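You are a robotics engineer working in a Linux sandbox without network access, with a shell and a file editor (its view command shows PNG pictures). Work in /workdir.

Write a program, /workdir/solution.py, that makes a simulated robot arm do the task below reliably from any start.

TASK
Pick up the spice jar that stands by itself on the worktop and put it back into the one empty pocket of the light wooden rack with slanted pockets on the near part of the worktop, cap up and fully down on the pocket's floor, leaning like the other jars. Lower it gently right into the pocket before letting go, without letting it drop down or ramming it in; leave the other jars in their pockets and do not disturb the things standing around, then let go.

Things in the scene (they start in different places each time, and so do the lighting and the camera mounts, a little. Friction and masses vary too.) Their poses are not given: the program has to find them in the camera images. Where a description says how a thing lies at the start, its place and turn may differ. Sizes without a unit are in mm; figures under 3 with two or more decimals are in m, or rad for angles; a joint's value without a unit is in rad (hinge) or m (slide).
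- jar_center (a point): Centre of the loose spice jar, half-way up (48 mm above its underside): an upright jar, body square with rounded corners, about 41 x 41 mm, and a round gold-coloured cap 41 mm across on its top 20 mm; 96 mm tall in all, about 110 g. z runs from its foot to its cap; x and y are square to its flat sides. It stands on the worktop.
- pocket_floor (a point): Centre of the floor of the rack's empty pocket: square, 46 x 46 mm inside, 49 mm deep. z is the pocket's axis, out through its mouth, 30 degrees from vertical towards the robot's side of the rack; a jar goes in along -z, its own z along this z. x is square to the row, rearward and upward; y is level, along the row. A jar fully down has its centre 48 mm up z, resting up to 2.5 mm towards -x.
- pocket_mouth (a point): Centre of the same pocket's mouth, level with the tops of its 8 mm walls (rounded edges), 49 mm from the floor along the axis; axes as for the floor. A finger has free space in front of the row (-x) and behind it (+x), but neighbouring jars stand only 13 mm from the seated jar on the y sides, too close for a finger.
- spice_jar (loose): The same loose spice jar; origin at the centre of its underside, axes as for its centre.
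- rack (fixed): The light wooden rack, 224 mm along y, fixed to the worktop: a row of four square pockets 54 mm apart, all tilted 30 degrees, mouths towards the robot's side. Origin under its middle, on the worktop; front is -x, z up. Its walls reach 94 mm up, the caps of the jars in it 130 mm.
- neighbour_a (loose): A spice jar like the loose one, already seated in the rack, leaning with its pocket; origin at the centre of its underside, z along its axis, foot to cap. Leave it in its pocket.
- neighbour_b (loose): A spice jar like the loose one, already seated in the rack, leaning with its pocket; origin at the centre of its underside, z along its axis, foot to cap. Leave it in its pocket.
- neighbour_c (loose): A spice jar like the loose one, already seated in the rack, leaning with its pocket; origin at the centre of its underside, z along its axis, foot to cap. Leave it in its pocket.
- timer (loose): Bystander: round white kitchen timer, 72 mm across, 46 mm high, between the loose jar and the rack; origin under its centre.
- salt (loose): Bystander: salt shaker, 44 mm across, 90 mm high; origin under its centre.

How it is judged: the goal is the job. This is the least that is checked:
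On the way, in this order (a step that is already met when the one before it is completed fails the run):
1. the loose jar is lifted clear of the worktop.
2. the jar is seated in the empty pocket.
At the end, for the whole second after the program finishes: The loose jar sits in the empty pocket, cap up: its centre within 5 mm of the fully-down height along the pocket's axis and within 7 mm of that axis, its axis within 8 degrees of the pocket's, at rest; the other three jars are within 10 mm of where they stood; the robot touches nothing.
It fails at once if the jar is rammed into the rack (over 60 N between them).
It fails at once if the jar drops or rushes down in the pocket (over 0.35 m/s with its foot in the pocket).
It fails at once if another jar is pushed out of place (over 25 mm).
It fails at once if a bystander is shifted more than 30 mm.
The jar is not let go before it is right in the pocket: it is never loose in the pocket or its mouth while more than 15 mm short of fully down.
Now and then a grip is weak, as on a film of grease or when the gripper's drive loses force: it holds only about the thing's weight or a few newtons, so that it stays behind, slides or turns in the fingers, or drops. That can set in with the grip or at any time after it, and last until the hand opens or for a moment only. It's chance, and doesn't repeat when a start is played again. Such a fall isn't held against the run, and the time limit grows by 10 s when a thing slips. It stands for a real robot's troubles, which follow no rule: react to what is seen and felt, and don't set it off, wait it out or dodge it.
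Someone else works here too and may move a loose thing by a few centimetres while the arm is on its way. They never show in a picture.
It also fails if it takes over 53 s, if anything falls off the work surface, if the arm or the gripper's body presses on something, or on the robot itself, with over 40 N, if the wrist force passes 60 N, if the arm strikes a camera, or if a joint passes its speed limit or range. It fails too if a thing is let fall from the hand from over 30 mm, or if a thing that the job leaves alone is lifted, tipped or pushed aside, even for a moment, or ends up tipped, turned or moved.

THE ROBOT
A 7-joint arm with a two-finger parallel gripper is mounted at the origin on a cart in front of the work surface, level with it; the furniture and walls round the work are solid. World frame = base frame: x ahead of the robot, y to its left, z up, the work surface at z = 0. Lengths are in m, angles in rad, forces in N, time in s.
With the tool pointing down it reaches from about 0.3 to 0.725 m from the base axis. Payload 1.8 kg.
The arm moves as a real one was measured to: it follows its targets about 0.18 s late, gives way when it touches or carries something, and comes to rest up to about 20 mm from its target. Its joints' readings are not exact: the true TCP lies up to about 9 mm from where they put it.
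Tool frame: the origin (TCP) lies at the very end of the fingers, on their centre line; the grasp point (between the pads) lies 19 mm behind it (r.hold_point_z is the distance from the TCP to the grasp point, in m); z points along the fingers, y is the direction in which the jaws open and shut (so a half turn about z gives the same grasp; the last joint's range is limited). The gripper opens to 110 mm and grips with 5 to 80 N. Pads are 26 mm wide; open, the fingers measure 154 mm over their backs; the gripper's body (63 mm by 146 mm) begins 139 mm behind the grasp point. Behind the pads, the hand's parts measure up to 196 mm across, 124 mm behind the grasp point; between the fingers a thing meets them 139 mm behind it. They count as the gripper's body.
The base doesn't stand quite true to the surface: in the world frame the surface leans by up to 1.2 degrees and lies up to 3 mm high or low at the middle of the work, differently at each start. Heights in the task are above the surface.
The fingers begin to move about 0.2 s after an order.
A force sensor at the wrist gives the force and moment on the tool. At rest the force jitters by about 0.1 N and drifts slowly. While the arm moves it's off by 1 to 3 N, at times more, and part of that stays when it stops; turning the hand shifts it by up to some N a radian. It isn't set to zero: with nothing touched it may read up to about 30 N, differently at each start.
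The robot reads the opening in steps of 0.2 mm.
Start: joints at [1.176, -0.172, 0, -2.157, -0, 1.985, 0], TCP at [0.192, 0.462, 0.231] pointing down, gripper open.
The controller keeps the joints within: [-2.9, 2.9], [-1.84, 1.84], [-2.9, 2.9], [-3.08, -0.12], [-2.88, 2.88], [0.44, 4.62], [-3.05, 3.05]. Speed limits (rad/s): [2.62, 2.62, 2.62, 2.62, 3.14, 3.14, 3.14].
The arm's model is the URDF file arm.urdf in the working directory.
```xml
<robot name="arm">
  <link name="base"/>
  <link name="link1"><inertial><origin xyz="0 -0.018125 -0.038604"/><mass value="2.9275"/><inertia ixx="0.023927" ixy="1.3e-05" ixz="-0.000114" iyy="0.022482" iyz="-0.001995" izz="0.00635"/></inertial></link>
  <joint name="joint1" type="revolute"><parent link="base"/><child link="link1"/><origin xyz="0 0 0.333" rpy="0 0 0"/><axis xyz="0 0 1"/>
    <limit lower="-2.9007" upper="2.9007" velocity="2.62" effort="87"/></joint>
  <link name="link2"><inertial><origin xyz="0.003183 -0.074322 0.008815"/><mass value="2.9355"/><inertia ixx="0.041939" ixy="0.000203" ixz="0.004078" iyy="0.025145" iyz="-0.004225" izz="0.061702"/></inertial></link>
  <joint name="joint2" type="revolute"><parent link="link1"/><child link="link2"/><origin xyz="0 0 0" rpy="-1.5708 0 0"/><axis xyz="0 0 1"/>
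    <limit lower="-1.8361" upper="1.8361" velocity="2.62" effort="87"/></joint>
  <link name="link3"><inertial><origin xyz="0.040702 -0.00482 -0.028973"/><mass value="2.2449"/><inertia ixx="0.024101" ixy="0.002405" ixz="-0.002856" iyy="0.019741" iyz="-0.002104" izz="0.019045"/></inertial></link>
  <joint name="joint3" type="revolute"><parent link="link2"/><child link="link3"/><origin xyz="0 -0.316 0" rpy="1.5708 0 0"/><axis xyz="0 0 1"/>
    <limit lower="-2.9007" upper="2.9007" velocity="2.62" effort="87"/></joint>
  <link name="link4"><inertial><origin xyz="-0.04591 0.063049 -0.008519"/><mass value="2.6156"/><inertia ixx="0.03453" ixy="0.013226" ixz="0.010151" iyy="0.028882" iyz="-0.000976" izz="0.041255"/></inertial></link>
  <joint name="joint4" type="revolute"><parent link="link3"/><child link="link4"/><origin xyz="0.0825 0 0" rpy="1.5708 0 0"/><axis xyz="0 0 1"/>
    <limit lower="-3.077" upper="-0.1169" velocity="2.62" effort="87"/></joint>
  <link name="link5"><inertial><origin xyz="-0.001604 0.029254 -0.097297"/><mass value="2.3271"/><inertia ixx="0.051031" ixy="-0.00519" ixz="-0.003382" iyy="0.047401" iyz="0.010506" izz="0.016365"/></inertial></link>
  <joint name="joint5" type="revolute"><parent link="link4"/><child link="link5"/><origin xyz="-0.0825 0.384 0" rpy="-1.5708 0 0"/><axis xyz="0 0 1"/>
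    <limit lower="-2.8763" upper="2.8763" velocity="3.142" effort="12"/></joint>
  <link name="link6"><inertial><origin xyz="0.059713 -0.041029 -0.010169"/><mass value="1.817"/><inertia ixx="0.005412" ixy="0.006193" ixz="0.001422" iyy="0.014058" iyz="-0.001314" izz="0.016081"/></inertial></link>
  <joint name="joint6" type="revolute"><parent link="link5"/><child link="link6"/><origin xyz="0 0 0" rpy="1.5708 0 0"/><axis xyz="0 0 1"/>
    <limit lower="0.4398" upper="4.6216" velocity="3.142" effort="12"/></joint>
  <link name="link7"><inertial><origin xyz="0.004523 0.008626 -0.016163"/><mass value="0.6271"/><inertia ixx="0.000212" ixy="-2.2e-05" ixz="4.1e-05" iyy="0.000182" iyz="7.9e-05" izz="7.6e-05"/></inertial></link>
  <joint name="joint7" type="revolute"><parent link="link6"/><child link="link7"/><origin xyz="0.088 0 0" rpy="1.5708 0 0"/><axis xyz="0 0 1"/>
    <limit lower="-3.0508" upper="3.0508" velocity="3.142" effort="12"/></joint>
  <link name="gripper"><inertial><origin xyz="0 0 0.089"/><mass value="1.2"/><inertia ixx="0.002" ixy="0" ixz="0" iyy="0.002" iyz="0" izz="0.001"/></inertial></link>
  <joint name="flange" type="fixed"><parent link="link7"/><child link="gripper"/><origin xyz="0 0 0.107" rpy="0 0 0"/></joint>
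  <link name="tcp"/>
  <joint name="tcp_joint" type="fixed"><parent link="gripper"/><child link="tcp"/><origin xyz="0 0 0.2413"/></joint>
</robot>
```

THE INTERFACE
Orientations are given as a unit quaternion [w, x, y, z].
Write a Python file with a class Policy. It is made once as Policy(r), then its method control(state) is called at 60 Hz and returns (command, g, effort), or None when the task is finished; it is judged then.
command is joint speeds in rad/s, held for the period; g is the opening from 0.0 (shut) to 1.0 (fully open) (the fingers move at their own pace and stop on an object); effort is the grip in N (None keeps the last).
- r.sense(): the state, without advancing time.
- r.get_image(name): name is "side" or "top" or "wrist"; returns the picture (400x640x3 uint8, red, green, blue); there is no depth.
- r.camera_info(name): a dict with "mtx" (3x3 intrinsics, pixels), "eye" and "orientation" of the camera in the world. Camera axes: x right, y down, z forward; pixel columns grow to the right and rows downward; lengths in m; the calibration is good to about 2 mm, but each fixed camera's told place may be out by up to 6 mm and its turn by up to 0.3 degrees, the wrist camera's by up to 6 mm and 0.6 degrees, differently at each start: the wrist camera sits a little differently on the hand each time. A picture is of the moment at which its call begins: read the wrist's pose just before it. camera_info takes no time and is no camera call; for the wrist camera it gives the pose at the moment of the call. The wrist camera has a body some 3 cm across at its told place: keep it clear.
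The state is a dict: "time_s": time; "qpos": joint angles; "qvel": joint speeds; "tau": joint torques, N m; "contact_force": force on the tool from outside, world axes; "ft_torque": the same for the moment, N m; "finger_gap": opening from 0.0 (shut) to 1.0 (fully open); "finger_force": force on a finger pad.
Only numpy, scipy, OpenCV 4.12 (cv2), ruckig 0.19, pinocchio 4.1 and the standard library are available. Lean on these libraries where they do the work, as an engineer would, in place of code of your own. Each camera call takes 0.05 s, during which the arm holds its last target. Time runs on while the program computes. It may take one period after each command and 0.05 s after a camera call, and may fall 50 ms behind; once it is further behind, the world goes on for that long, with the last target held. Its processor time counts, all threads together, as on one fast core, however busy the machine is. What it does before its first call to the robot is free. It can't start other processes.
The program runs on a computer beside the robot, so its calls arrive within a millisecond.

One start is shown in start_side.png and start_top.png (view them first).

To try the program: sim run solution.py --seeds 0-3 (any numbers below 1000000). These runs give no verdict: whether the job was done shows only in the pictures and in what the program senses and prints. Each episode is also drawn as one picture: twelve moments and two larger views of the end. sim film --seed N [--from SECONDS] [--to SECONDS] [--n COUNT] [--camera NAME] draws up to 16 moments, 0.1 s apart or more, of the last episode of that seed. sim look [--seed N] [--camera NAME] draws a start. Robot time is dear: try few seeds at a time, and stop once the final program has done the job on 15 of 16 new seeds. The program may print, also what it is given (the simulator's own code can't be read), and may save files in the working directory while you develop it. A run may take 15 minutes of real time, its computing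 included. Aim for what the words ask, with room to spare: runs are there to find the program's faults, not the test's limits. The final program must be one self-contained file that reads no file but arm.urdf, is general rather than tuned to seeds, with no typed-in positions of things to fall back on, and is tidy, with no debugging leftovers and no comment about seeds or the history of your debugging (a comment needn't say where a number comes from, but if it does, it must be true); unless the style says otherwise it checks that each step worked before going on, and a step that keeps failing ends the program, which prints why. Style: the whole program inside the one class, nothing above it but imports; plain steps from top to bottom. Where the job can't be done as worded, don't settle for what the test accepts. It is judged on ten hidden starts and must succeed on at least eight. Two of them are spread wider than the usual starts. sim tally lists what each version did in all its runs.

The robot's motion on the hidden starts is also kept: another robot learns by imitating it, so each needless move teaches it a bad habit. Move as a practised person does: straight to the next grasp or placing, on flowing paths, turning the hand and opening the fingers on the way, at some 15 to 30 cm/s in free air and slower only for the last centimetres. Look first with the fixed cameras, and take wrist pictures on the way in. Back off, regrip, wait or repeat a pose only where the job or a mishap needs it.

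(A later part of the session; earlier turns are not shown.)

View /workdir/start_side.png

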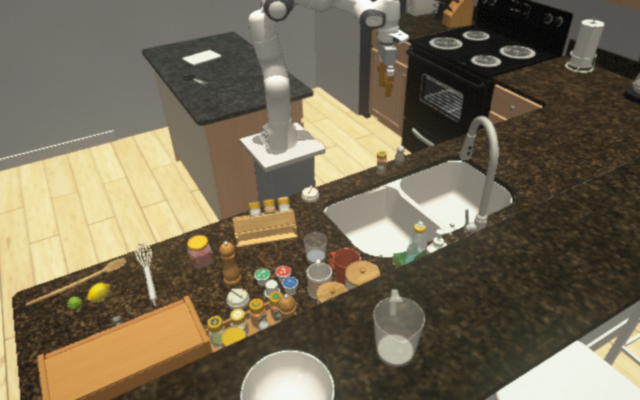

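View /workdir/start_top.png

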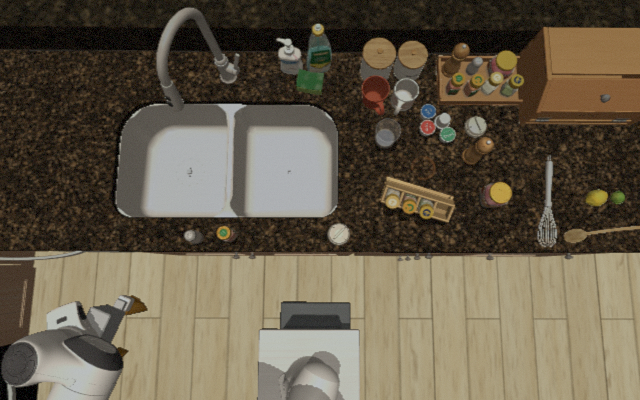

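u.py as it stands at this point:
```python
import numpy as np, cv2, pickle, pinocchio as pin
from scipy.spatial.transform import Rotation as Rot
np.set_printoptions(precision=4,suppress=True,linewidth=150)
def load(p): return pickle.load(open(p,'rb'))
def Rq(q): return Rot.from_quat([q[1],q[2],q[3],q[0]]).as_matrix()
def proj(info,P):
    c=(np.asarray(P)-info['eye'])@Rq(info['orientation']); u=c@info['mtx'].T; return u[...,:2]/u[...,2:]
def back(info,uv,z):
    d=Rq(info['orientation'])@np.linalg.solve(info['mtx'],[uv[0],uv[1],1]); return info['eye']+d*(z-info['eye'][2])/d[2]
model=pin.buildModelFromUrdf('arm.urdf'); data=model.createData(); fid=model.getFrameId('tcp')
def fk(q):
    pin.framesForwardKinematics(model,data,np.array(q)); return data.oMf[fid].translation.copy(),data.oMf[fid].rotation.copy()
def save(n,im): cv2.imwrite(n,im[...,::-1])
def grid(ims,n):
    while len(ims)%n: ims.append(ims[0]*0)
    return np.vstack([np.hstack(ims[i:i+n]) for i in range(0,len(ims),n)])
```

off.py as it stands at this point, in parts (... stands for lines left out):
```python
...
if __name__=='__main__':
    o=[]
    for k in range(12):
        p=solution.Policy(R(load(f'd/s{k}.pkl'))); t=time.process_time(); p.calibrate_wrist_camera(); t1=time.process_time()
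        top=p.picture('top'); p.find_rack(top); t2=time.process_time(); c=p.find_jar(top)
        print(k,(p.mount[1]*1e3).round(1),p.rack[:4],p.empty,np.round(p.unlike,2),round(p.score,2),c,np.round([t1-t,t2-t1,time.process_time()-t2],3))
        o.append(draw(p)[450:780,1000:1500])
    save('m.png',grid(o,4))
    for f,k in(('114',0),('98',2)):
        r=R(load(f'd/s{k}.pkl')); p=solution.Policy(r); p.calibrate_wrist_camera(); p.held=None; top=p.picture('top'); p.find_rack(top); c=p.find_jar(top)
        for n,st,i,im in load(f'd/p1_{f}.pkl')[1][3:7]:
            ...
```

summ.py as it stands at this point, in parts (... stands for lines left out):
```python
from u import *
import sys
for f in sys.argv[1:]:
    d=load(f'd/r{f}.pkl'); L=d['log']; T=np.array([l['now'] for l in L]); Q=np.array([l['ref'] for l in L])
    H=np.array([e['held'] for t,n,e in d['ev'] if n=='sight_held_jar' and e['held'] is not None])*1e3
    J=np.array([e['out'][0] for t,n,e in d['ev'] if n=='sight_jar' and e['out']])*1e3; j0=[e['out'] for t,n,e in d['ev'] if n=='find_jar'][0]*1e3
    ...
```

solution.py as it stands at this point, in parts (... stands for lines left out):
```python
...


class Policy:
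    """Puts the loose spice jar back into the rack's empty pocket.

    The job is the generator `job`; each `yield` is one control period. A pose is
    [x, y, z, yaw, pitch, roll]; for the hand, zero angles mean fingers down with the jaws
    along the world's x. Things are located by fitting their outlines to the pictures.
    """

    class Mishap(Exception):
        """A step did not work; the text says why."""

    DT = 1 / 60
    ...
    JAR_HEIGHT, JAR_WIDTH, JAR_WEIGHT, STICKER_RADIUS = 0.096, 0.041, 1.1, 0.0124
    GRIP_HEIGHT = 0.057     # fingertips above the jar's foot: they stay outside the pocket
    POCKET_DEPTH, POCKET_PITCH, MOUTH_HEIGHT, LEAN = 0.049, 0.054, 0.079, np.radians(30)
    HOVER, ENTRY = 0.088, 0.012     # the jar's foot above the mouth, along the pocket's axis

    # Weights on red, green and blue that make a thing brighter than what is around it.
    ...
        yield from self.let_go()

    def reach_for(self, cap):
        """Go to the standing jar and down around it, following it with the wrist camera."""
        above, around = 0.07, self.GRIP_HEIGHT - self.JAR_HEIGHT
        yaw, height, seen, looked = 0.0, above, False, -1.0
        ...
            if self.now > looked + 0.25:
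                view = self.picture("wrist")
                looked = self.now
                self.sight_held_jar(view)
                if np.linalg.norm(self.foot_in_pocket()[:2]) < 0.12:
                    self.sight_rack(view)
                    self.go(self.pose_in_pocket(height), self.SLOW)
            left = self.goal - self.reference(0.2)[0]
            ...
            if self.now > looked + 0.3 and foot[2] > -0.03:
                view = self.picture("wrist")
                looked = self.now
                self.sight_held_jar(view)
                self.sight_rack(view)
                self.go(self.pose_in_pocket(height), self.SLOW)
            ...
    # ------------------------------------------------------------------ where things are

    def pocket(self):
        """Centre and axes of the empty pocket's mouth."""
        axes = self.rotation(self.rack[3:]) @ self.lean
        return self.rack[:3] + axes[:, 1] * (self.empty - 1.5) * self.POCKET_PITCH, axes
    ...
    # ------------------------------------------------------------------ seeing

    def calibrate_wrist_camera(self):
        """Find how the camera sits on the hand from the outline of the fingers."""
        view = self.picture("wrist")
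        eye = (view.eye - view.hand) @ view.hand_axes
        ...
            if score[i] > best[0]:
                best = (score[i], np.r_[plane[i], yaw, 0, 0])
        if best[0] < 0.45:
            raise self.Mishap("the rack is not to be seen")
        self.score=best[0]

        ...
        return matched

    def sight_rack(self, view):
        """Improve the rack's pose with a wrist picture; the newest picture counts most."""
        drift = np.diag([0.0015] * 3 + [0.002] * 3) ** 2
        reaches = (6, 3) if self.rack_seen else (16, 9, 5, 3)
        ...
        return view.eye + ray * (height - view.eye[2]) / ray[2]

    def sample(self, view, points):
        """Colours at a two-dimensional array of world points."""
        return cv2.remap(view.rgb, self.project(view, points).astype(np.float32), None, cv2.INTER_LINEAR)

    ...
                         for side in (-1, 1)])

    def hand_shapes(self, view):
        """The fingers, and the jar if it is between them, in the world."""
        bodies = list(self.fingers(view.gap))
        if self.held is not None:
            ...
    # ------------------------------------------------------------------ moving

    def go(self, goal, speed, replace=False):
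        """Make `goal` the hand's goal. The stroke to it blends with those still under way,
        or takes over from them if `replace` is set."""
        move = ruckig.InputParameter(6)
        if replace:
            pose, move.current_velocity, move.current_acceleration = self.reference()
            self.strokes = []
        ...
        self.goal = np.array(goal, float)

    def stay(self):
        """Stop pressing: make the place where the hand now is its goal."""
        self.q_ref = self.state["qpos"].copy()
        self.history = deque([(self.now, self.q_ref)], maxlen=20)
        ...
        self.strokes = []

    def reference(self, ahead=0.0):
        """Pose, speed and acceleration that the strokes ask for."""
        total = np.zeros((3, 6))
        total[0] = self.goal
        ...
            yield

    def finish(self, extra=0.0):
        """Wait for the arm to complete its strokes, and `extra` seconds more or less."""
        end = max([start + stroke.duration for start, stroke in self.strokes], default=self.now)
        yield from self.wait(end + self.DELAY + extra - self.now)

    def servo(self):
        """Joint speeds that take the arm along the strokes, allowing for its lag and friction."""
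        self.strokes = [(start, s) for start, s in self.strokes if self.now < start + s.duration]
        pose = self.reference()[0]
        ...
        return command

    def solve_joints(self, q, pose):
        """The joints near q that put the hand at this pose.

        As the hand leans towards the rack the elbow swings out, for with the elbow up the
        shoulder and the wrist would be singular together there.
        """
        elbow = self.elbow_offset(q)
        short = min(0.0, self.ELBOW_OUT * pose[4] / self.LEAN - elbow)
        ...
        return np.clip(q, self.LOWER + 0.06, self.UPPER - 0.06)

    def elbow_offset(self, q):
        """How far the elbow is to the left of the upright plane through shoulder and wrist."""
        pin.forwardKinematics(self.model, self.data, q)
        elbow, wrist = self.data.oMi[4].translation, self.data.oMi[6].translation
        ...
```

```bash
cd /workdir; cat > solution.py <<'E'
import itertools
from collections import deque
from types import SimpleNamespace

import cv2
import numpy as np
import pinocchio as pin
import ruckig
from scipy.spatial.transform import Rotation


class Policy:
    """Puts the loose spice jar back into the rack's empty pocket.

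    The job is the generator `job`; each `yield` is one control period. Things are located by
    fitting their outlines to the pictures. A pose is [x, y, z, yaw, pitch, roll]. The hand's
    has zero angles with the fingers down and the jaws along x; the jar's is that of the top of
    its cap; the rack's is that of the middle of its row of mouths. `held` is the jar in the
    hand: the top of its cap in the tool frame, its swing about the jaws' axis and its twist.
    """

    class Mishap(Exception):
        """A step did not work; the text says why."""

    DT = 1 / 60
    DOWN = np.array([[0., 1, 0], [1, 0, 0], [0, 0, -1]])
    FULL_GAP, PICK_GAP, RELEASE_GAP, EMPTY_GAP = 0.110, 0.068, 0.058, 0.030
    GRIP, TIGHT_GRIP = 40.0, 80.0
    FAST, NEAR, SLOW, CREEP = 0.27, 0.14, 0.05, 0.012

    JAR_HEIGHT, JAR_WIDTH, JAR_WEIGHT, STICKER_RADIUS = 0.096, 0.041, 1.1, 0.0124
    POCKET_DEPTH, POCKET_PITCH, MOUTH_HEIGHT, LEAN = 0.049, 0.054, 0.079, np.radians(30)
    GRIP_DEPTH = 0.039              # fingertips below the cap's top: they stay outside the pocket
    HOVER, ENTRY = 0.088, 0.012     # the jar's foot above the mouth, along the pocket's axis
    CARRY_HEIGHT = 0.10             # the jar's foot above the worktop

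    # Weights on red, green and blue that make a thing brighter than what is around it.
    WOOD, GOLD, GREEN = (1, 0, -1), (-0.22, 1, -1), (-1, 1, 0)
    GLASS, FINGER = (-0.57, 0, 1), (0, 0, -1)

    # A model of the arm's servo that agrees with its recorded motion.
    DELAY = 0.10
    JOINT_STIFFNESS = np.diag([40., 30, 50, 25, 35, 25, 10])
    JOINT_DAMPING = np.diag([4., 6, 5, 5, 3, 2, 1])
    FLANGE_STIFFNESS = np.diag([400., 400, 400, 15, 15, 15])
    FLANGE_DAMPING = np.diag([37., 37, 37, 2, 2, 2])
    ROTOR_INERTIA = np.diag([0.15, 0.1, 0.1, 0.12, 0.06, 0.04, 0.035])
    FRICTION = np.array([0.65, 0.9, 0.93, 0.77, 0.88, 0.75, 0.34])
    LOWER = np.array([-2.9, -1.84, -2.9, -3.08, -2.88, 0.44, -3.05])
    UPPER = np.array([2.9, 1.84, 2.9, -0.12, 2.88, 4.62, 3.05])
    ELBOW_OUT = 0.25

    def __init__(self, r):
        self.r = r
        self.model = pin.buildModelFromUrdf("arm.urdf")
        self.data = self.model.createData()
        self.tcp = self.model.getFrameId("tcp")
        self.flange = self.model.getFrameId("gripper")
        self.make_shapes()
        self.mount = (np.eye(3), np.zeros(3))
        self.opening, self.effort = self.FULL_GAP, self.GRIP
        self.held = None
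        self.worktop = 0.0
        self.touching = False
        self.forces = deque(maxlen=15)
        self.steps = self.job()

        self.state = r.sense()
        self.now = self.state["time_s"]
        self.q_sent = self.state["qpos"].copy()
        self.q_trim = np.zeros(7)
        self.stay()
        self.home = self.goal.copy()

    def control(self, state):
        self.state, self.now = state, state["time_s"]
        self.forces.append(state["contact_force"])
        try:
            next(self.steps)
        except StopIteration:
            return None
        except self.Mishap as why:
            print(f"Giving up: {why}.")
            return None
        return self.servo(), self.opening / self.FULL_GAP, self.effort

    # ------------------------------------------------------------------ the job

    def job(self):
        self.calibrate_wrist_camera()
        top = self.picture("top")
        self.find_rack(top)
        jar = self.find_standing_jar(top)
        if jar is None:
            raise self.Mishap("the loose jar is not to be seen")

        for _ in range(5):
            try:
                if jar[5] == 0:
                    yield from self.reach_for_standing(jar)
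                else:
                    yield from self.reach_for_lying(jar)
                yield from self.grip()
                yield from self.carry()
                yield from self.insert()
                yield from self.let_go()
                print("The jar is in its pocket.")
                return
            except self.Mishap as why:
                print(f"At {self.now:.1f} s: {why}.")
            yield from self.free_hand()
            jar = yield from self.look_for_jar()
            if jar is None:
                print("The jar is in its pocket.")
                return
        raise self.Mishap("five tries have failed")

    def reach_for_standing(self, jar):
        """Go to the standing jar and down around it, following it with the wrist camera."""
        def over(height):
            return jar + (0, 0, height, 0, 0, 0)

        here = self.reference()[0]
        close = np.linalg.norm(here[:2] - jar[:2]) < 0.008
        above = min(here[2] - jar[2], 0.07) if close else 0.07
        self.go(over(above), self.FAST)
        deadline, looked, seen, descending = self.end_time() + 4, -1.0, False, False
        while not descending or self.reference()[0][2] > jar[2] - 0.005:
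            if self.now > deadline or not seen and self.now > deadline - 3.3:
                raise self.Mishap("the jar is not under the hand")
            if self.now > looked + 0.2 and np.linalg.norm(self.reference()[0][:2] - jar[:2]) < 0.10:
                found = self.sight_standing_jar(self.picture("wrist"), jar)
                looked = self.now
                if found is not None:
                    moved = descending and np.linalg.norm(found[:2] - jar[:2]) > 0.008
                    jar, seen, self.opening = found, True, self.PICK_GAP
                    if moved:
                        descending, above = False, max(self.reference()[0][2] - jar[2], 0.03)
                    self.go(over(-self.GRIP_DEPTH if descending else above), self.FAST, replace=moved)
            left = self.goal - self.reference(np.clip(6 * above, 0, 0.4))[0]
            if seen and not descending and np.linalg.norm(left[:2]) < 0.004 and abs(left[3]) < 0.3:
                descending = True
                self.zero_force()
                self.go(over(-self.GRIP_DEPTH), self.NEAR)
            if descending:
                self.check_free()
            yield
        yield from self.finish(-0.15, guarded=True)
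        self.worktop = jar[2] - self.JAR_HEIGHT
        self.free_spot = jar
        self.planned = np.array([0, 0, -self.GRIP_DEPTH, 0, 0])

    def reach_for_lying(self, jar):
        """Take a fallen jar by its shoulder, the hand leaning as far to the cap as it can."""
        choices = []
        for lean, half_turns in itertools.product(np.radians((42, 32)), (-1, 0, 1)):
            pose = jar + (0, 0, 0, half_turns * np.pi, 0, 0)
            pose[5] *= -1 if half_turns else 1
            swing = np.sign(pose[5]) * (np.pi / 2 - lean)
            held = np.array([0, 0, 0, swing, 0])
            axes = self.jar_in_hand(held)[1]
            up = axes @ self.rotation(pose[3:])[2]
            held[:3] = 0.023 * axes[:, 2] - 0.007 * up - (0, 0, self.r.hold_point_z)
            grasp = self.pose_for_jar(pose, held)
            route = [grasp + (0, 0, 0.12, 0, 0, 0), grasp, grasp + (0, 0, 0.15, 0, 0, 0),
                     self.pose_in_pocket(self.HOVER, held), self.pose_in_pocket(-self.POCKET_DEPTH, held)]
            choices.append((self.joint_travel(route) - 15 * lean, pose, held))
        cost, jar, self.planned = min(choices, key=lambda choice: choice[0])
        if np.isinf(cost):
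            raise self.Mishap("the fallen jar is out of the arm's reach")

        self.opening = self.PICK_GAP
        self.zero_force()
        for height, speed in ((0.12, self.FAST), (0.055, self.NEAR)):
            self.go(self.pose_for_jar(jar, self.planned) + (0, 0, height, 0, 0, 0), speed)
            yield from self.finish(-0.2, guarded=True)
            jar = self.sight_lying_jar(self.picture("wrist"), jar)
        self.zero_force()
        self.go(self.pose_for_jar(jar, self.planned), self.SLOW)
        yield from self.finish(0.0, guarded=True)

    def grip(self):
        self.opening, self.effort = 0.0, self.GRIP
        yield from self.wait(0.3)
        deadline = self.now + 0.4
        while self.state["finger_force"] < 0.5 * self.GRIP and self.now < deadline:
            yield
        self.held = self.planned
        self.sight_held_jar(self.picture("wrist"), anew=True)
        self.gripped = self.held
        if self.state["finger_gap"] * self.FULL_GAP > self.JAR_WIDTH + 0.003:
            raise self.Mishap("the fingers are not on the jar's flat sides")

    def carry(self):
        """Lift the jar and bring it in one arc to just above the empty pocket."""
        start, looked = self.goal, self.now + 0.05
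        lying = self.planned[3] != 0
        self.go(start + (0, 0, self.CARRY_HEIGHT + 0.05 * lying, 0, 0, 0), self.FAST)
        height, deadline = None, self.now + 12
        while True:
            self.check_grip()
            if self.now > looked + 0.25:
                self.watch()
                looked = self.now
                at_start = np.linalg.norm(self.reference()[0][:2] - start[:2]) < 0.04
                if at_start and not lying and self.held[2] > self.gripped[2] + 0.005:
                    raise self.Mishap("the jar slides out of the fingers as it is lifted")
                if height is not None:
                    self.go(self.pose_in_pocket(height), self.NEAR)
            left = np.linalg.norm((self.goal - self.reference(0.2)[0])[:3])
            if height is None and self.reference()[0][2] > start[2] + (0.12 if lying else 0.035):
                height = self.HOVER
                self.go(self.pose_in_pocket(height), self.FAST)
            elif height == self.HOVER and left < 0.005 and self.rack_seen:
                height = self.ENTRY
                self.go(self.pose_in_pocket(height), 0.10)
            elif height == self.ENTRY and self.foot_in_pocket()[2] < self.ENTRY + 0.025:
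                return
            if self.now > deadline:
                raise self.Mishap("the wrist camera cannot make out the rack")
            yield

    def insert(self):
        """Lower the jar to the pocket's floor; if it catches, draw it back and aim again."""
        aim = np.zeros(2)
        for _ in range(4):
            yield from self.line_up(aim)
            force = yield from self.lower(aim)
            self.stay()
            self.watch()
            short = self.foot_in_pocket()[2] + self.POCKET_DEPTH
            if short < 0.005:
                return
            print(f"At {self.now:.1f} s: the jar caught {1000 * short:.0f} mm short of the floor.")
            if self.held[2] < self.gripped[2] - 0.005:
                raise self.Mishap("the jar has been pushed up between the fingers")
            aim = aim + 0.002 * force[:2] / max(np.linalg.norm(force[:2]), 1.0)
            self.go(self.pose_in_pocket(self.ENTRY, aim=aim), self.SLOW)
            yield from self.finish(-0.1)
            self.touching = False
        raise self.Mishap("the jar keeps catching in the pocket")

    def line_up(self, aim):
        """Go on only when the jar's foot is on the pocket's axis."""
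        looked, deadline = self.now - 0.1, self.now + 2
        while np.linalg.norm(self.foot_in_pocket()[:2] - aim) > 0.002 and self.now < deadline:
            self.check_grip()
            if self.now > looked + 0.3:
                self.watch()
                looked = self.now
                self.go(self.pose_in_pocket(self.ENTRY, aim=aim), self.SLOW)
            yield

    def lower(self, aim):
        """Move down the pocket, creeping at the end, until the jar meets something.

        Returns the force on it in the pocket's axes.
        """
        self.zero_force()
        height, looked, creeping = 0.005 - self.POCKET_DEPTH, self.now - 0.15, False
        self.go(self.pose_in_pocket(height, aim=aim), self.SLOW)
        while True:
            self.check_grip()
            foot = self.foot_in_pocket()[2]
            force = self.force() @ self.pocket()[1]
            self.touching = np.linalg.norm(force) > 2.5
            if force[2] > (3.0 if foot < 0.005 - self.POCKET_DEPTH else 8.0) or not self.strokes:
                return force
            if self.now > looked + 0.3 and foot > -0.03:
                self.watch()
                looked = self.now
                self.go(self.pose_in_pocket(height, aim=aim), self.SLOW)
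            if not creeping and np.linalg.norm((self.goal - self.reference(0.1)[0])[:3]) < 0.001:
                creeping, height = True, -self.POCKET_DEPTH - 0.009
                self.go(self.pose_in_pocket(height, aim=aim), self.CREEP)
            yield

    def let_go(self):
        self.opening, self.held = self.RELEASE_GAP, None
        yield from self.wait(0.3)
        self.touching = False
        self.go(self.goal + np.r_[0.07 * self.pocket()[1][:, 2], 0, 0, 0], self.NEAR)
        yield from self.finish()
        if not self.jar_is_seated(self.picture("wrist")):
            raise self.Mishap("the jar does not sit in its pocket")

    def free_hand(self):
        """After a mishap: stop, stand the jar where it stood if it is still held, and open."""
        self.brake()
        self.touching = False
        if self.held is not None:
            try:
                yield from self.set_down()
            except self.Mishap as why:
                print(f"At {self.now:.1f} s: {why}.")
                self.brake()
        self.opening, self.held = self.PICK_GAP, None
        yield from self.wait(0.45)

    def set_down(self):
        def over(height):
            return self.pose_for_jar(self.free_spot + (0, 0, height, 0, 0, 0), self.held)

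        if np.linalg.norm((self.goal - over(0))[:2]) > 0.05:
            if np.linalg.norm(self.foot_in_pocket()[:2]) < 0.03:
                self.go(self.pose_in_pocket(self.HOVER), self.NEAR)
            else:
                self.go(np.r_[self.goal[:2], max(self.goal[2], over(0.15)[2]), self.goal[3:]], self.NEAR)
            yield from self.finish(-0.3)
            self.go(over(self.CARRY_HEIGHT), self.FAST)
            yield from self.finish(-0.3)
        self.zero_force()
        while True:
            self.check_grip()
            self.watch()
            hand, axes = self.kinematics(self.state["qpos"])
            clear = (hand + axes @ self.jar_in_hand(self.held)[0])[2] - self.worktop
            if clear < 0.002 or self.force()[2] > 4:
                return self.stay()
            self.go(over(-0.002), np.clip(2.5 * clear, 0.02, self.NEAR), replace=True)
            yield from self.wait(0.15)

    def look_for_jar(self):
        """The jar's pose after a mishap, or None if it has ended up seated in its pocket."""
        view = self.picture("wrist")
        jar = self.find_standing_jar(view)
        if jar is not None and np.linalg.norm(jar[:2] - self.goal[:2]) < 0.008 and abs(self.goal[5]) < 0.1:
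            return np.r_[jar[:3], self.goal[3], 0, 0]

        self.go(self.goal - np.r_[0.07 * view.hand_axes[:, 2], 0, 0, 0], self.NEAR)
        yield from self.finish(-0.15)
        aloft = np.r_[self.goal[:2] - (0, 0.05), 0.28, 0, 0, 0]
        for camera, pose in (("wrist", None), ("wrist", aloft), ("top", self.home)):
            if pose is not None:
                self.opening = self.FULL_GAP
                self.go(pose, self.FAST)
                yield from self.finish()
            view = self.picture(camera)
            if self.jar_is_seated(view):
                return None
            for find in (self.find_standing_jar, self.find_lying_jar):
                jar = find(view)
                if jar is not None:
                    return jar
        raise self.Mishap("the jar is neither in its pocket nor free on the worktop")

    def watch(self):
        """Look at the jar in the hand and, near it, at the rack."""
        view = self.picture("wrist")
        self.sight_held_jar(view)
        if np.linalg.norm(self.foot_in_pocket()[:2]) < 0.12:
            self.sight_rack(view)
        if abs(self.held[3] - self.planned[3]) > 0.35 or abs(self.held[4]) > 0.35:
            raise self.Mishap("the jar has turned in the fingers")

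    def check_grip(self):
        if self.state["finger_gap"] * self.FULL_GAP < self.EMPTY_GAP:
            self.held = None
            raise self.Mishap("the jar has slipped from the fingers")

    def check_free(self):
        if np.linalg.norm(self.force()) > 14:
            self.stay()
            raise self.Mishap("the hand has met something")

    def zero_force(self):
        self.force_zero = np.mean(self.forces, axis=0)

    def force(self):
        return np.mean(list(self.forces)[-3:], axis=0) - self.force_zero

    # ------------------------------------------------------------------ where things are

    def pocket(self):
        """Centre and axes of the empty pocket's mouth."""
        axes = self.rotation(self.rack[3:]) @ self.lean
        return self.rack[:3] + axes[:, 1] * (self.empty - 1.5) * self.POCKET_PITCH, axes

    def on_rack(self, points):
        local = (points - self.rack[:3]) @ self.rotation(self.rack[3:])
        return (abs(local[..., 0] - 0.01) < 0.06) & (abs(local[..., 1]) < 0.115)

    def jar_in_hand(self, held):
        """Foot and axes of the jar in the tool frame."""
        axes = self.DOWN @ self.rotation((0, 0, held[3])) @ self.rotation((held[4], 0, 0))
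        return held[:3] - self.JAR_HEIGHT * axes[:, 2], axes

    def foot_in_pocket(self):
        hand, hand_axes = self.kinematics(self.state["qpos"])
        mouth, axes = self.pocket()
        return (hand + hand_axes @ self.jar_in_hand(self.held)[0] - mouth) @ axes

    def pose_for_jar(self, jar, held):
        """The hand's pose that gives the jar this pose."""
        turn = self.rotation(jar[3:]) @ self.jar_in_hand(held)[1].T
        pose = self.hand_pose(jar[:3] - turn @ held[:3], turn)
        pose[3] += 2 * np.pi * np.round((jar[3] - pose[3]) / (2 * np.pi))
        return pose

    def pose_in_pocket(self, height, held=None, aim=(0, 0)):
        """The hand's pose with the jar along the pocket's axis, its foot so far above the mouth."""
        mouth, axes = self.pocket()
        cap = mouth + axes @ np.r_[aim, height + self.JAR_HEIGHT]
        return self.pose_for_jar(np.r_[cap, pin.rpy.matrixToRpy(axes)[::-1]], self.held if held is None else held)

    # ------------------------------------------------------------------ finding things

    def calibrate_wrist_camera(self):
        """Find how the camera sits on the hand from the outline of the fingers."""
        view = self.picture("wrist")
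        eye = (view.eye - view.hand) @ view.hand_axes
        fingers = self.fingers(view.gap)

        def parts(x):
            moved = (fingers - eye) @ pin.exp3(x[3:]).T + eye + x[:3]
            return [(finger, self.FINGER) for finger in moved @ view.hand_axes.T + view.hand]

        roots = self.box((-0.02, 0.02), (-0.1, 0.1), (-0.12, -0.075)) @ view.hand_axes.T + view.hand
        fit = self.fit(view, parts, np.zeros(6), np.diag([0.003] * 3 + [0.004] * 3) ** 2, (20, 10, 5, 3), [roots])
        if fit.agreement < 0.4:
            raise self.Mishap("the wrist camera does not show the fingers where they should be")
        back = pin.exp3(fit.x[3:]).T
        self.mount = (back, -back @ fit.x[:3])

    def find_rack(self, top):
        """Find the rack, a light wooden oblong, and its empty pocket in the top picture."""
        step = 0.005
        plane = self.plane((0.25, 0.85), (-0.75, 0.75), self.MOUTH_HEIGHT, step)
        red, green, blue = cv2.split(self.sample(top, plane))
        wood = (cv2.blur(red, (3, 3)) > 85) & (red > green) & (red - blue > 0.15 * red)
        in_reach = np.linalg.norm(plane[..., :2], axis=-1) < 0.78

        def likeness(across, along):
            outside = np.maximum(abs(across - 0.02) - 0.046, abs(along) - 0.112)
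            return in_reach * (self.share(wood, outside < 0) - self.share(wood, abs(outside - 0.016) < 0.012))

        score, place, yaw = self.search(plane, step, 0.15, range(-60, 61, 6), likeness)
        if score < 0.45:
            raise self.Mishap("the rack is not to be seen")
        self.empty = None
        spread = np.diag([0.02, 0.02, 1e-4, 0.1, 1e-4, 1e-4]) ** 2
        self.rack = self.fit(top, self.rack_parts, np.r_[place, yaw, 0, 0], spread, (4, 3, 2)).x

        jar = np.vstack([self.disc(radius, z) for radius in (0.008, 0.016) for z in (0.01, 0.03, 0.047)])
        colours = self.sample(top, np.array([self.placed(self.rack, self.in_pocket(jar, k)) for k in range(4)]))
        unlike_wood = np.mean(abs(colours @ self.GOLD) / (colours[..., 0] + 1), axis=1)
        self.empty = int(unlike_wood.argmin())
        self.unlike=unlike_wood
        self.rack = self.fit(top, self.rack_parts, self.rack, spread, (2, 2)).x
        self.rack_spread = np.diag([0.012, 0.012, 0.007, 0.015, 0.012, 0.012]) ** 2
        self.rack_seen = False

    def sight_rack(self, view):
        """Improve the rack's pose with a wrist picture; the newest picture counts most."""
        in_front, start, reaches = self.hand_shapes(view), self.rack, (6, 3)
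        if not self.rack_seen:
            start = self.rack + np.r_[self.best_shift(view, self.rack_parts(self.rack), in_front), 0, 0, 0]
            reaches = (8, 5, 3)
        drift = np.diag([0.0015] * 3 + [0.002] * 3) ** 2
        fit = self.fit(view, self.rack_parts, start, self.rack_spread + drift, reaches, in_front)
        self.lastfit=fit
        if fit.agreement > 0.6 and fit.count > 35:
            self.rack, self.rack_spread, self.rack_seen = fit.x, fit.spread, True

    def find_standing_jar(self, view, near=None):
        """Pose of a standing jar, known by the green sticker on its gold cap, or None."""
        height = self.worktop + self.JAR_HEIGHT
        found = []
        for pixel, radius in self.green_spots(view):
            cap = self.unproject(view, pixel, height)
            size = radius * ((cap - view.eye) @ view.axes[:, 2]) / view.mtx[0, 0] / self.STICKER_RADIUS
            if 0.65 < size < 1.4 and np.hypot(*cap[:2]) < 0.76 and not self.on_rack(cap):
                found.append((self.sticker_likeness(view, cap, np.eye(3), size), cap))
        score, cap = max(found, key=lambda f: f[0], default=(0, None))
        return np.r_[cap, 0, 0, 0] if score > 0.45 else None

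    def sight_standing_jar(self, view, expected):
        """The standing jar's exact pose, its yaw the nearest to that expected, or None."""
        jar = self.find_standing_jar(view)
        if jar is None:
            return None
        fit = self.fit(view, lambda x: self.jar_parts(x, np.eye(3))[:2], jar[:3],
                       np.diag([0.01, 0.01, 0.006]) ** 2, (5, 3), self.hand_shapes(view))
        if fit.count < 25:
            return None
        yaw = expected[3] + self.twist(view, fit.x, self.rotation(expected[3:]))
        return np.r_[fit.x, yaw, 0, 0]

    def find_lying_jar(self, view):
        """Pose of a jar on its side, a gold patch with a pale or red body beside it, or None."""
        step = 0.004
        plane = self.plane((0.3, 0.76), (-0.6, 0.5), self.worktop + 0.03, step)
        colours = cv2.blur(self.sample(view, plane), (2, 2))
        red, green, _ = cv2.split(colours)
        column, row = np.moveaxis(self.project(view, plane).astype(int), -1, 0)
        hidden = self.silhouette(view, self.hand_shapes(view))
        hidden = hidden[np.clip(row, 0, hidden.shape[0] - 1), np.clip(column, 0, hidden.shape[1] - 1)]
        shown = (hidden == 0) & ~self.on_rack(plane)
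        tint = colours @ np.float32(self.GOLD) / (red + 1)
        gold = shown & (tint > 0.12) & (red > green) & (red > 60)
        body = shown & (((tint < -0.09) & (red > 55)) | (green > red + 5))

        def likeness(across, along):
            cap = np.maximum(abs(across) - 0.018, abs(along + 0.011) - 0.010)
            trunk = np.maximum(abs(across) - 0.017, abs(along + 0.058) - 0.032)
            return (np.minimum(self.share(gold, cap < 0), self.share(body, trunk < 0))
                    - 1.5 * self.share(gold, abs(cap - 0.016) < 0.006)
                    - 0.3 * self.share(body, abs(trunk - 0.016) < 0.006))

        score, place, yaw = self.search(plane, step, 0.12, range(-180, 180, 12), likeness)
        self.score=score
        if score < 0.4:
            return None
        place[2] = self.worktop + self.JAR_WIDTH / 2
        return self.sight_lying_jar(view, np.r_[place, yaw, 0, -np.pi / 2])

    def sight_lying_jar(self, view, expected):
        fit = self.fit(view, lambda x: self.jar_parts(x[:3], self.rotation(x[3:]))[::2], expected,
                       np.diag([0.01, 0.01, 0.002, 0.15, 1e-4, 1e-4]) ** 2, (10, 6, 3), self.hand_shapes(view))
        self.lastfit=fit
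        return fit.x if fit.count > 15 else expected

    def sight_held_jar(self, view, anew=False):
        """Update `held`. Its swing and twist are measured anew when the jar has shifted."""
        def measure(start, swing_spread, reaches):
            def parts(x):
                axes = view.hand_axes @ self.jar_in_hand(np.r_[x, 0 if anew else start[4]])[1]
                return self.jar_parts(view.hand + view.hand_axes @ x[:3], axes)

            spread = np.diag([0.005, 0.002, 0.006, swing_spread]) ** 2
            fit = self.fit(view, parts, start[:4], spread, reaches, fingers)
            return np.r_[fit.x, start[4]], fit

        fingers = self.fingers(view.gap + 0.006) @ view.hand_axes.T + view.hand
        held, fit = measure(self.held, 0.03 if anew else 0.001, (10, 5, 3) if anew else (6, 3))
        self.lastfit=fit
        if fit.agreement < 0.45 or not anew and np.linalg.norm(held[:3] - self.held[:3]) > 0.003:
            starts = [self.held]
            for pixel, radius in self.green_spots(view):
                ray = view.axes @ np.linalg.solve(view.mtx, np.r_[pixel, 1])
                cap = (view.eye + ray * view.mtx[0, 0] * self.STICKER_RADIUS / radius - view.hand) @ view.hand_axes
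                if abs(cap[0]) < 0.04 and abs(cap[1]) < 0.008 and -0.07 < cap[2] < 0.01:
                    starts += [np.r_[cap, self.held[3] + swing, self.held[4]] for swing in (-0.2, 0, 0.2)]
            held, fit = max((measure(start, 0.1, (10, 5, 3)) for start in starts[:4]), key=lambda m: m[1].count)
            self.lastfit=fit
            if fit.agreement < 0.35 or held[2] > 0.0:
                self.check_grip()
                raise self.Mishap("the jar is no longer well between the fingers")
            if not anew:
                self.effort = self.TIGHT_GRIP
                if self.planned[3] == 0:
                    axes = view.hand_axes @ self.jar_in_hand(np.r_[held[:4], 0])[1]
                    held[4] = self.twist(view, view.hand + view.hand_axes @ held[:3], axes)
        self.held = held

    def jar_is_seated(self, view):
        """Whether the jar's cap is over the empty pocket at the height of the other caps."""
        mouth, axes = self.pocket()
        seated = np.array([-0.0025, 0, self.JAR_HEIGHT - self.POCKET_DEPTH])
        fit = self.fit(view, lambda x: self.jar_parts(mouth + axes @ x, axes)[:2], seated,
                       np.diag([0.004, 0.004, 0.006]) ** 2, (8, 4, 3), self.hand_shapes(view))
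        self.lastfit=fit
        return (self.sticker_likeness(view, mouth + axes @ fit.x, axes) > 0.45
                and np.linalg.norm(fit.x - seated) < 0.008)

    def green_spots(self, view):
        """Centres and radii, in pixels, of the green patches in a picture."""
        red, green, blue = cv2.split(view.rgb)
        mask = ((green > 1.15 * red + 4) & (green > blue + 5)).astype(np.uint8)
        circles = map(cv2.minEnclosingCircle, cv2.findContours(mask, cv2.RETR_EXTERNAL, cv2.CHAIN_APPROX_SIMPLE)[0])
        return [(centre, radius + 0.5) for centre, radius in circles if radius >= 2]

    def sticker_likeness(self, view, cap, axes, size=1.0):
        rings = np.array([self.disc(0.0165 * size, 0), self.disc(0.008 * size, 0)])
        outer, inner = self.sample(view, cap + rings @ axes.T)
        return np.mean(outer @ self.GOLD > 0.08 * outer[:, 0]) * np.mean(inner @ self.GREEN > 0)

    def twist(self, view, cap, axes):
        """The turn, within 45 degrees, from `axes` to the jar's sides.

        The sticker's two lines of print, 7 mm apart, run parallel to a side.
        """
        u, v = np.meshgrid(*[np.linspace(-0.0095, 0.0095, 21)] * 2)
        patch = self.sample(view, cap + np.stack([u, v], -1) @ axes[:, :2].T)
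        window = np.clip((0.0095 - np.hypot(u, v)) / 0.002, 0, 1)
        pale = patch[..., 2] / (patch[..., 1] + 1)
        pale = (pale - np.average(pale, weights=window)) * window
        angles = np.radians(np.arange(0, 180, 1.5))
        across = np.outer(np.cos(angles), u) + np.outer(np.sin(angles), v)
        best = angles[abs(np.sum(np.exp(2j * np.pi * across / 0.007) * pale.ravel(), axis=1)).argmax()]
        return (best + np.pi / 4) % (np.pi / 2) - np.pi / 4

    # ------------------------------------------------------------------ working with pictures

    def picture(self, name):
        state, info = self.r.sense(), self.r.camera_info(name)
        view = SimpleNamespace(rgb=self.r.get_image(name).astype(np.float32), mtx=info["mtx"], eye=info["eye"],
                               axes=Rotation.from_quat(np.roll(info["orientation"], -1)).as_matrix(),
                               gap=state["finger_gap"] * self.FULL_GAP)
        view.hand, view.hand_axes = self.kinematics(state["qpos"])
        if name == "wrist":
            view.axes = view.hand_axes @ self.mount[0] @ view.hand_axes.T @ view.axes
            view.eye = view.eye + view.hand_axes @ self.mount[1]
        self.state = self.r.sense()
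        self.now = self.state["time_s"]
        return view

    def project(self, view, points):
        pixels = (points - view.eye) @ (view.axes @ view.mtx.T)
        return pixels[..., :2] / np.maximum(pixels[..., 2:], 1e-3)

    def unproject(self, view, pixel, height):
        ray = view.axes @ np.linalg.solve(view.mtx, np.r_[pixel, 1])
        return view.eye + ray * (height - view.eye[2]) / ray[2]

    def sample(self, view, points):
        """Colours at a two-dimensional array of world points."""
        return cv2.remap(view.rgb, self.project(view, points).astype(np.float32), None, cv2.INTER_LINEAR)

    def silhouette(self, view, bodies):
        """A mask of these convex bodies, a little enlarged."""
        mask = np.zeros(view.rgb.shape[:2], np.uint8)
        for body in bodies:
            hull = cv2.convexHull(self.project(view, body).round().astype(np.int32))
            cv2.fillConvexPoly(mask, hull, 1)
            cv2.polylines(mask, [hull], True, 1, 7)
        return mask

    def plane(self, xs, ys, z, step):
        return np.stack(np.meshgrid(np.arange(*xs, step), np.arange(*ys, step), [z], indexing="ij"), -1)[:, :, 0]

    def share(self, mask, region):
        """For each place, the share of the region around it that the mask covers."""
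        return cv2.filter2D(mask.astype(np.float32), -1, region / region.sum(), borderType=cv2.BORDER_CONSTANT)

    def search(self, plane, step, size, degrees, likeness):
        """Score, place and yaw at which a pattern fits a map of the plane best."""
        half = round(size / step)
        x, y = np.meshgrid(*[np.arange(-half, half + 1) * step] * 2, indexing="ij")
        results = []
        for yaw in np.radians(degrees):
            score = likeness(x * np.cos(yaw) + y * np.sin(yaw), y * np.cos(yaw) - x * np.sin(yaw))
            best = np.unravel_index(score.argmax(), score.shape)
            results.append((score[best], plane[best].copy(), yaw))
        return max(results, key=lambda result: result[0])

    def outline(self, view, parts, hidden, margin):
        """Visible points on the outlines of parts, a list of (convex body, colour or None).

        Each has its pixel, outward normal and colour, and lies a share of the way between two
        corners, which are numbered through all the bodies.
        """
        pixels = [self.project(view, body) for body, _ in parts]
        hulls = [cv2.convexHull(p.astype(np.float32), returnPoints=False)[:, 0] for p in pixels]
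        starts = np.cumsum([0] + [len(p) for p in pixels])
        size = np.array(hidden.shape[::-1])
        pieces = []
        for k, (_, colour) in enumerate(parts):
            if colour is None:
                continue
            covered = hidden.copy()
            for j, (_, other) in enumerate(parts):
                if j != k and (colour in (self.WOOD, self.GLASS) or other == colour):
                    cv2.fillConvexPoly(covered, pixels[j][hulls[j]].round().astype(np.int32), 1)
            corners = np.c_[hulls[k], np.roll(hulls[k], -1)]
            sides = pixels[k][corners[:, 1]] - pixels[k][corners[:, 0]]
            lengths = np.linalg.norm(sides, axis=1)
            ends = np.cumsum(lengths)
            along = np.arange(1, min(ends[-1], 4000), 4.0)
            side = np.searchsorted(ends, along)
            share = (1 - (ends[side] - along) / lengths[side])[:, None]
            pixel = pixels[k][corners[side, 0]] + share * sides[side]
            normal = sides[side, ::-1] * (1, -1) / lengths[side, None]
            shown = np.all((pixel > margin) & (pixel < size - 1 - margin), axis=1)
            for out in (0, 2.5):
                column, row = np.clip((pixel + out * normal).round().astype(int), 0, size - 1).T
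                shown &= covered[row, column] == 0
            piece = (pixel, normal, np.tile(colour, (len(side), 1)), corners[side] + starts[k], share)
            pieces.append([values[shown] for values in piece])
        return map(np.concatenate, zip(*pieces))

    def best_shift(self, view, parts, in_front):
        """The sideways move, up to 40 pixels, that lays the parts' outlines best on edges."""
        pixel, normal, colour, _, _ = self.outline(view, parts, self.silhouette(view, in_front), 5)
        if len(pixel) < 20:
            return np.zeros(3)
        pixel, normal, colour = pixel[::2], normal[::2], colour[::2]
        shifts = np.array(list(itertools.product(np.arange(-40, 41, 3.0), repeat=2)))
        inner, outer = (cv2.remap(view.rgb, (shifts[:, None] + pixel + out * normal).astype(np.float32),
                                  None, cv2.INTER_NEAREST) for out in (-3, 3))
        contrast = np.einsum("snc,nc->sn", inner - outer, colour.astype(np.float32))
        best = shifts[np.clip(contrast, -10, 25).sum(axis=1).argmax()]
        depth = (parts[0][0].mean(axis=0) - view.eye) @ view.axes[:, 2]
        return view.axes[:, :2] @ best * depth / view.mtx[0, 0]

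    def edges(self, view, pixel, normal, colour, reach):
        """The steepest fall in colour along each normal within `reach` pixels, and whether it is clear."""
        offsets = np.arange(-reach - 1.5, reach + 1.6, 0.5)
        across = (pixel[:, None] + offsets[:, None] * normal[:, None]).astype(np.float32)
        profile = np.einsum("noc,nc->no", cv2.remap(view.rgb, across, None, cv2.INTER_LINEAR), colour)
        fall = profile[:, :-4] - profile[:, 4:]
        peak = fall[:, 1:-1].argmax(axis=1) + 1
        before, at, after = (fall[np.arange(len(peak)), peak + i] for i in (-1, 0, 1))
        offset = offsets[peak + 2] + 0.25 * (after - before) / np.maximum(2 * at - before - after, 1e-3)
        return pixel + offset[:, None] * normal, (at > 6) & (at >= before) & (at >= after)

    def fit(self, view, parts, prior, spread, reaches, in_front=()):
        """Fit the outlines of parts(x) to the picture's edges, given a prior x and its covariance.

        Returns x, its covariance, and the count and the share of outline points that agree.
        """
        hidden = self.silhouette(view, in_front)
        x, information = prior.copy(), np.linalg.inv(spread)
        for reach in reaches:
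            pixel, normal, colour, corners, share = self.outline(view, parts(x), hidden, reach + 2)
            found, clear = self.edges(view, pixel, normal, colour, reach) if len(pixel) else ((), [])
            if np.sum(clear) < 6:
                return SimpleNamespace(x=prior, spread=spread, count=0, agreement=0.0)

            def misses(x):
                ends = self.project(view, np.vstack([body for body, _ in parts(x)]))[corners]
                return np.sum((ends[:, 0] * (1 - share) + ends[:, 1] * share - found) * normal, axis=1)[clear]

            left = miss = misses(x)
            slope = np.stack([misses(x + 1e-5 * e) - miss for e in np.eye(len(x))], axis=1) / 1e-5
            for _ in range(5):
                weight = 0.25 / (1 + (left / max(0.7, 1.5 * np.median(abs(left)))) ** 2)
                certainty = slope.T @ (weight[:, None] * slope) + information
                step = -np.linalg.solve(certainty, slope.T @ (weight * miss) + information @ (x - prior))
                left = miss + slope @ step
            x = x + step
        self.dbg=(view,found[clear],left)
        count = int(np.sum(abs(left) < 1))
        return SimpleNamespace(x=x, spread=np.linalg.inv(certainty), count=count, agreement=count / len(pixel))

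    # ------------------------------------------------------------------ shapes

    def make_shapes(self):
        """The convex bodies that make up the jar, the rack and the jars in it."""
        self.lean = self.rotation((0, -self.LEAN, 0))
        self.cap_shape = np.vstack([self.disc(0.0201, 0), self.disc(0.0201, -0.0213)])
        self.sticker_shape = self.disc(self.STICKER_RADIUS, 0)
        rings = [self.disc(radius, z) for radius, z in ((0.008, -0.029), (0.008, -0.093), (0.005, -0.096))]
        self.body_shape = np.vstack([ring + np.sign(ring) * (0.0123, 0.0123, 0) for ring in rings])
        base = -self.MOUTH_HEIGHT
        self.rack_wood = [self.box((-0.031, 0.031), (-0.112, 0.112), (-0.057, 0), 0.003) @ self.lean.T,
                          self.box((-0.0103, 0.0746), (-0.112, 0.112), (base, base + 0.0105), 0.001),
                          self.box((0.059, 0.069), (-0.112, 0.112), (base, base + 0.033), 0.001)]
        cap = np.vstack([self.disc(0.0206, 0.047), self.disc(0.0206, 0.027)])
        body = self.box((-0.021, 0.021), (-0.021, 0.021), (0, 0.025), 0.006)
        self.rack_jars = [[(self.in_pocket(cap, k), self.GOLD), (self.in_pocket(body, k), None)] for k in range(4)]

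    def in_pocket(self, points, k):
        """From the mouth of pocket k, where a resting jar's axis passes, to the rack's frame."""
        return (points + (-0.0025, (k - 1.5) * self.POCKET_PITCH, 0)) @ self.lean.T

    def rack_parts(self, pose):
        parts = [(body, self.WOOD) for body in self.rack_wood]
        for k, jar in enumerate(self.rack_jars):
            if k != self.empty:
                parts += [(body, None if self.empty is None else colour) for body, colour in jar]
        return [(self.placed(pose, body), colour) for body, colour in parts]

    def jar_parts(self, cap, axes):
        return [(body @ axes.T + cap, colour) for body, colour in
                ((self.cap_shape, self.GOLD), (self.sticker_shape, self.GREEN), (self.body_shape, self.GLASS))]

    def fingers(self, gap):
        profile = [(0, 0), (0.011, -0.02), (0.0208, -0.04), (0.035, -0.08), (0.045, -0.13), (0, -0.13)]
        return np.array([[(x, side * (gap / 2 + y), z) for y, z in profile for x in (-0.013, 0.013)]
                         for side in (-1, 1)])

    def hand_shapes(self, view):
        """The fingers, and the jar if it is between them, in the world."""
        bodies = list(self.fingers(view.gap))
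        if self.held is not None:
            axes = self.jar_in_hand(self.held)[1]
            bodies.append(np.vstack([self.cap_shape, self.body_shape]) @ axes.T + self.held[:3])
        return [body @ view.hand_axes.T + view.hand for body in bodies]

    def box(self, x, y, z, rounding=0.0):
        signs = np.array(list(itertools.product((-1, 1), repeat=3)))
        inner = np.mean([x, y, z], axis=1) + signs * (np.ptp([x, y, z], axis=1) / 2 - rounding)
        bulges = np.vstack([np.eye(3), (1 - np.eye(3)) * np.sqrt(0.5)])
        return np.vstack([inner + rounding * signs * bulge for bulge in bulges])

    def disc(self, radius, z):
        angles = (np.arange(32) + 0.5) * np.pi / 16
        return np.c_[radius * np.cos(angles), radius * np.sin(angles), np.full(32, z)]

    def placed(self, pose, points):
        return points @ self.rotation(pose[3:]).T + pose[:3]

    def rotation(self, angles):
        yaw, pitch, roll = angles
        return pin.rpy.rpyToMatrix(float(roll), float(pitch), float(yaw))

    # ------------------------------------------------------------------ moving

    def go(self, goal, speed, replace=False):
        """Make `goal` the hand's goal.

        The stroke to it blends with those still under way, or takes over from them.
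        """
        move = ruckig.InputParameter(6)
        start = self.goal
        if replace:
            start, move.current_velocity, move.current_acceleration = self.reference()
            self.strokes = []
        way = start - goal
        share = np.maximum(abs(way[:3]) / max(np.linalg.norm(way[:3]), 1e-9), 0.5)
        move.current_position = way
        move.target_position = np.zeros(6)
        move.max_velocity = np.r_[speed * share, [1.1] * 3]
        move.max_acceleration = np.r_[0.9 * share, [3.5] * 3]
        move.max_jerk = np.r_[5 * share, [20] * 3]
        move.synchronization = ruckig.Synchronization.Phase
        stroke = ruckig.Trajectory(6)
        ruckig.Ruckig(6).calculate(move, stroke)
        self.strokes.append((self.now, stroke))
        self.goal = np.array(goal, float)

    def brake(self):
        pose, speed, _ = self.reference()
        self.go(pose + 0.2 * speed, self.FAST, replace=True)

    def stay(self):
        """Stop pressing: make the place where the hand now is its goal."""
        self.q_ref = self.state["qpos"].copy()
        self.history = deque([(self.now, self.q_ref)], maxlen=20)
        self.goal = self.hand_pose(*self.kinematics(self.q_ref))
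        self.strokes = []

    def reference(self, ahead=0.0):
        """Pose, speed and acceleration that the strokes ask for."""
        total = np.zeros((3, 6))
        total[0] = self.goal
        for start, stroke in self.strokes:
            total += stroke.at_time(min(self.now + ahead - start, stroke.duration))
        return total

    def end_time(self):
        return max([start + stroke.duration for start, stroke in self.strokes], default=self.now) + self.DELAY

    def wait(self, seconds, guarded=False):
        until = self.now + seconds
        while self.now < until:
            if guarded:
                self.check_free()
            yield

    def finish(self, extra=0.0, guarded=False):
        """Wait for the arm to complete its strokes, and `extra` seconds more or less."""
        yield from self.wait(self.end_time() + extra - self.now, guarded)

    def servo(self):
        """Joint speeds that take the arm along the strokes, allowing for its lag and friction."""
        self.strokes = [(start, stroke) for start, stroke in self.strokes if self.now < start + stroke.duration]
        self.q_ref = self.solve_joints(self.q_ref, self.reference()[0])
        q_next = self.solve_joints(self.q_ref, self.reference(0.04)[0])
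        q_later = self.solve_joints(q_next, self.reference(0.08)[0])
        speed = (q_next - self.q_ref) / 0.04
        acceleration = (q_later - 2 * q_next + self.q_ref) / 0.04 ** 2

        self.history.append((self.now, self.q_ref))
        times, path = map(np.array, zip(*self.history))
        error = np.array([np.interp(self.now - self.DELAY, times, q) for q in path.T]) - self.state["qpos"]
        if not self.touching:
            self.q_trim = np.clip(self.q_trim + 2.0 * self.DT * np.clip(error, -0.008, 0.008), -0.04, 0.04)

        jacobian = self.jacobian(self.q_ref, self.flange)
        stiffness = self.JOINT_STIFFNESS + jacobian.T @ self.FLANGE_STIFFNESS @ jacobian
        damping = self.JOINT_DAMPING + jacobian.T @ self.FLANGE_DAMPING @ jacobian
        inertia = pin.crba(self.model, self.data, self.q_ref) + self.ROTOR_INERTIA
        torque = inertia @ acceleration + damping @ speed + self.FRICTION * np.tanh((speed + 6 * error) / 0.02)
        if self.held is not None:
            torque += self.JAR_WEIGHT * self.jacobian(self.q_ref, self.tcp)[2]
        wanted = self.q_ref + np.linalg.solve(stiffness, torque) + 0.3 * error + self.q_trim
        wanted = np.clip(wanted, self.LOWER + 0.02, self.UPPER - 0.02)
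        command = np.clip(speed + 0.5 * ((wanted - self.q_sent) / self.DT - speed), -2.0, 2.0)
        self.q_sent = self.q_sent + command * self.DT
        return command

    def solve_joints(self, q, pose):
        """The joints near q that put the hand at this pose.

        As the hand leans for the pocket the elbow swings out, because with the elbow up the
        shoulder and the wrist can be singular together there.
        """
        elbow = self.elbow_offset(q)
        short = self.ELBOW_OUT * pose[4] / self.LEAN - elbow
        if pose[4] < -0.02 and short < 0:
            spare = np.linalg.svd(self.jacobian(q, self.tcp))[2][-1]
            slope = (self.elbow_offset(q + 0.01 * spare) - elbow) / 0.01
            travel = np.linalg.norm(pose[:3] - self.kinematics(q)[0])
            q = q + spare * travel * np.clip(40 * short * slope / (slope ** 2 + 0.003), -4.5, 4.5)
        turn = self.rotation(pose[3:]) @ self.DOWN
        for _ in range(2):
            place, axes = self.kinematics(q)
            jacobian = self.jacobian(q, self.tcp)
            miss = np.r_[pose[:3] - place, pin.log3(turn @ axes.T)]
            q = q + jacobian.T @ np.linalg.solve(jacobian @ jacobian.T + np.diag([1e-5] * 3 + [1e-3] * 3), miss)
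        return np.clip(q, self.LOWER + 0.06, self.UPPER - 0.06)

    def joint_travel(self, route):
        """How far the joints go along a route of poses; infinite if they near their limits."""
        q, travel = self.q_ref, 0.0
        for start, end in zip([self.goal] + route, route):
            for pose in np.linspace(start, end, 16)[1:]:
                q, before = self.solve_joints(q, pose), q
                travel += np.linalg.norm(q - before)
                missed = np.linalg.norm(self.kinematics(q)[0] - pose[:3]) > 0.003
                if missed or np.any(q < self.LOWER + 0.08) or np.any(q > self.UPPER - 0.08):
                    return np.inf
        return travel

    def elbow_offset(self, q):
        """How far the elbow is to the left of the upright plane through shoulder and wrist."""
        pin.forwardKinematics(self.model, self.data, q)
        elbow, wrist = self.data.oMi[4].translation, self.data.oMi[6].translation
        return (wrist[0] * elbow[1] - wrist[1] * elbow[0]) / np.hypot(*wrist[:2])

    def kinematics(self, q):
        pin.framesForwardKinematics(self.model, self.data, q)
        frame = self.data.oMf[self.tcp]
        return frame.translation.copy(), frame.rotation.copy()

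    def jacobian(self, q, frame):
        return pin.computeFrameJacobian(self.model, self.data, q, frame, pin.LOCAL_WORLD_ALIGNED)

    def hand_pose(self, place, axes):
        return np.r_[place, pin.rpy.matrixToRpy(axes @ self.DOWN)[::-1]]
E
cat > off.py <<'E'
from u import *
import solution, time, glob, sys
from types import SimpleNamespace as NS
class R:
    hold_point_z=.0189
    def __init__(s,d): s.d=d; s.st=d['state']
    def sense(s): return s.st
    def camera_info(s,n): return s.d[n+'_info']
    def get_image(s,n): return s.d[n]
def draw(p,z=3):
    v,e,left=p.dbg; im=cv2.resize(v.rgb,None,fx=z,fy=z).astype('u1')
    for r,l in zip(e,left): cv2.circle(im,tuple(((r+.5)*z-.5).round().astype(int).tolist()),1,(0,255,255) if abs(l)<1 else (255,0,0),-1)
    return im
def view(d,i):
    v=NS(**d['pics'][i]); v.rgb=v.rgb.astype('f4'); return v
def new(): return solution.Policy(R(load('d/s0.pkl')))
if __name__=='__main__':
    for k in range(12):
        p=solution.Policy(R(load(f'd/s{k}.pkl'))); p.calibrate_wrist_camera(); t1=time.process_time()
        top=p.picture('top'); p.find_rack(top); t2=time.process_time(); c=p.find_standing_jar(top); l=p.find_lying_jar(top)
        print(k,(p.mount[1]*1e3).round(1),p.rack[:4],p.empty,np.round(p.unlike,2),c[:2],l,round(p.score,2),np.round([t2-t1,time.process_time()-t2],3))
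    o=[]
    for f in '512 6227 15492 3038 6911 3689 262 6876'.split():
        d=load(f'd/r{f}.pkl'); p=new(); p.find_rack(view(d,1)); r0=p.rack.copy(); p.planned=p.held=np.array([0,0,-.039,0,0]); first=True; s='';s2=''
        for t,n,e in d['ev']:
            if n=='sight_held_jar':
                v=view(d,e['pic']); p.sight_held_jar(v,first); s2+=' %.2f'%p.lastfit.agreement
                if first: o.append(draw(p)[500:1000,760:1160]); h0=p.held
                first=False
            if n=='sight_rack':
                t=time.process_time(); p.sight_rack(view(d,e['pic'])); s+=' %.2f/%d/%.0fms'%(p.lastfit.agreement,p.lastfit.count,(time.process_time()-t)*1e3)
        p.held=None
        print(f,p.empty,((p.rack-r0)*1e3).round(0),s,'\n   ',s2,(h0*1e3).round(1),p.effort,p.jar_is_seated(view(d,-1)),(p.lastfit.x*1e3).round(1))
    save('m.png',grid(o,4))
E
OMP_NUM_THREADS=1 python3 off.py
```

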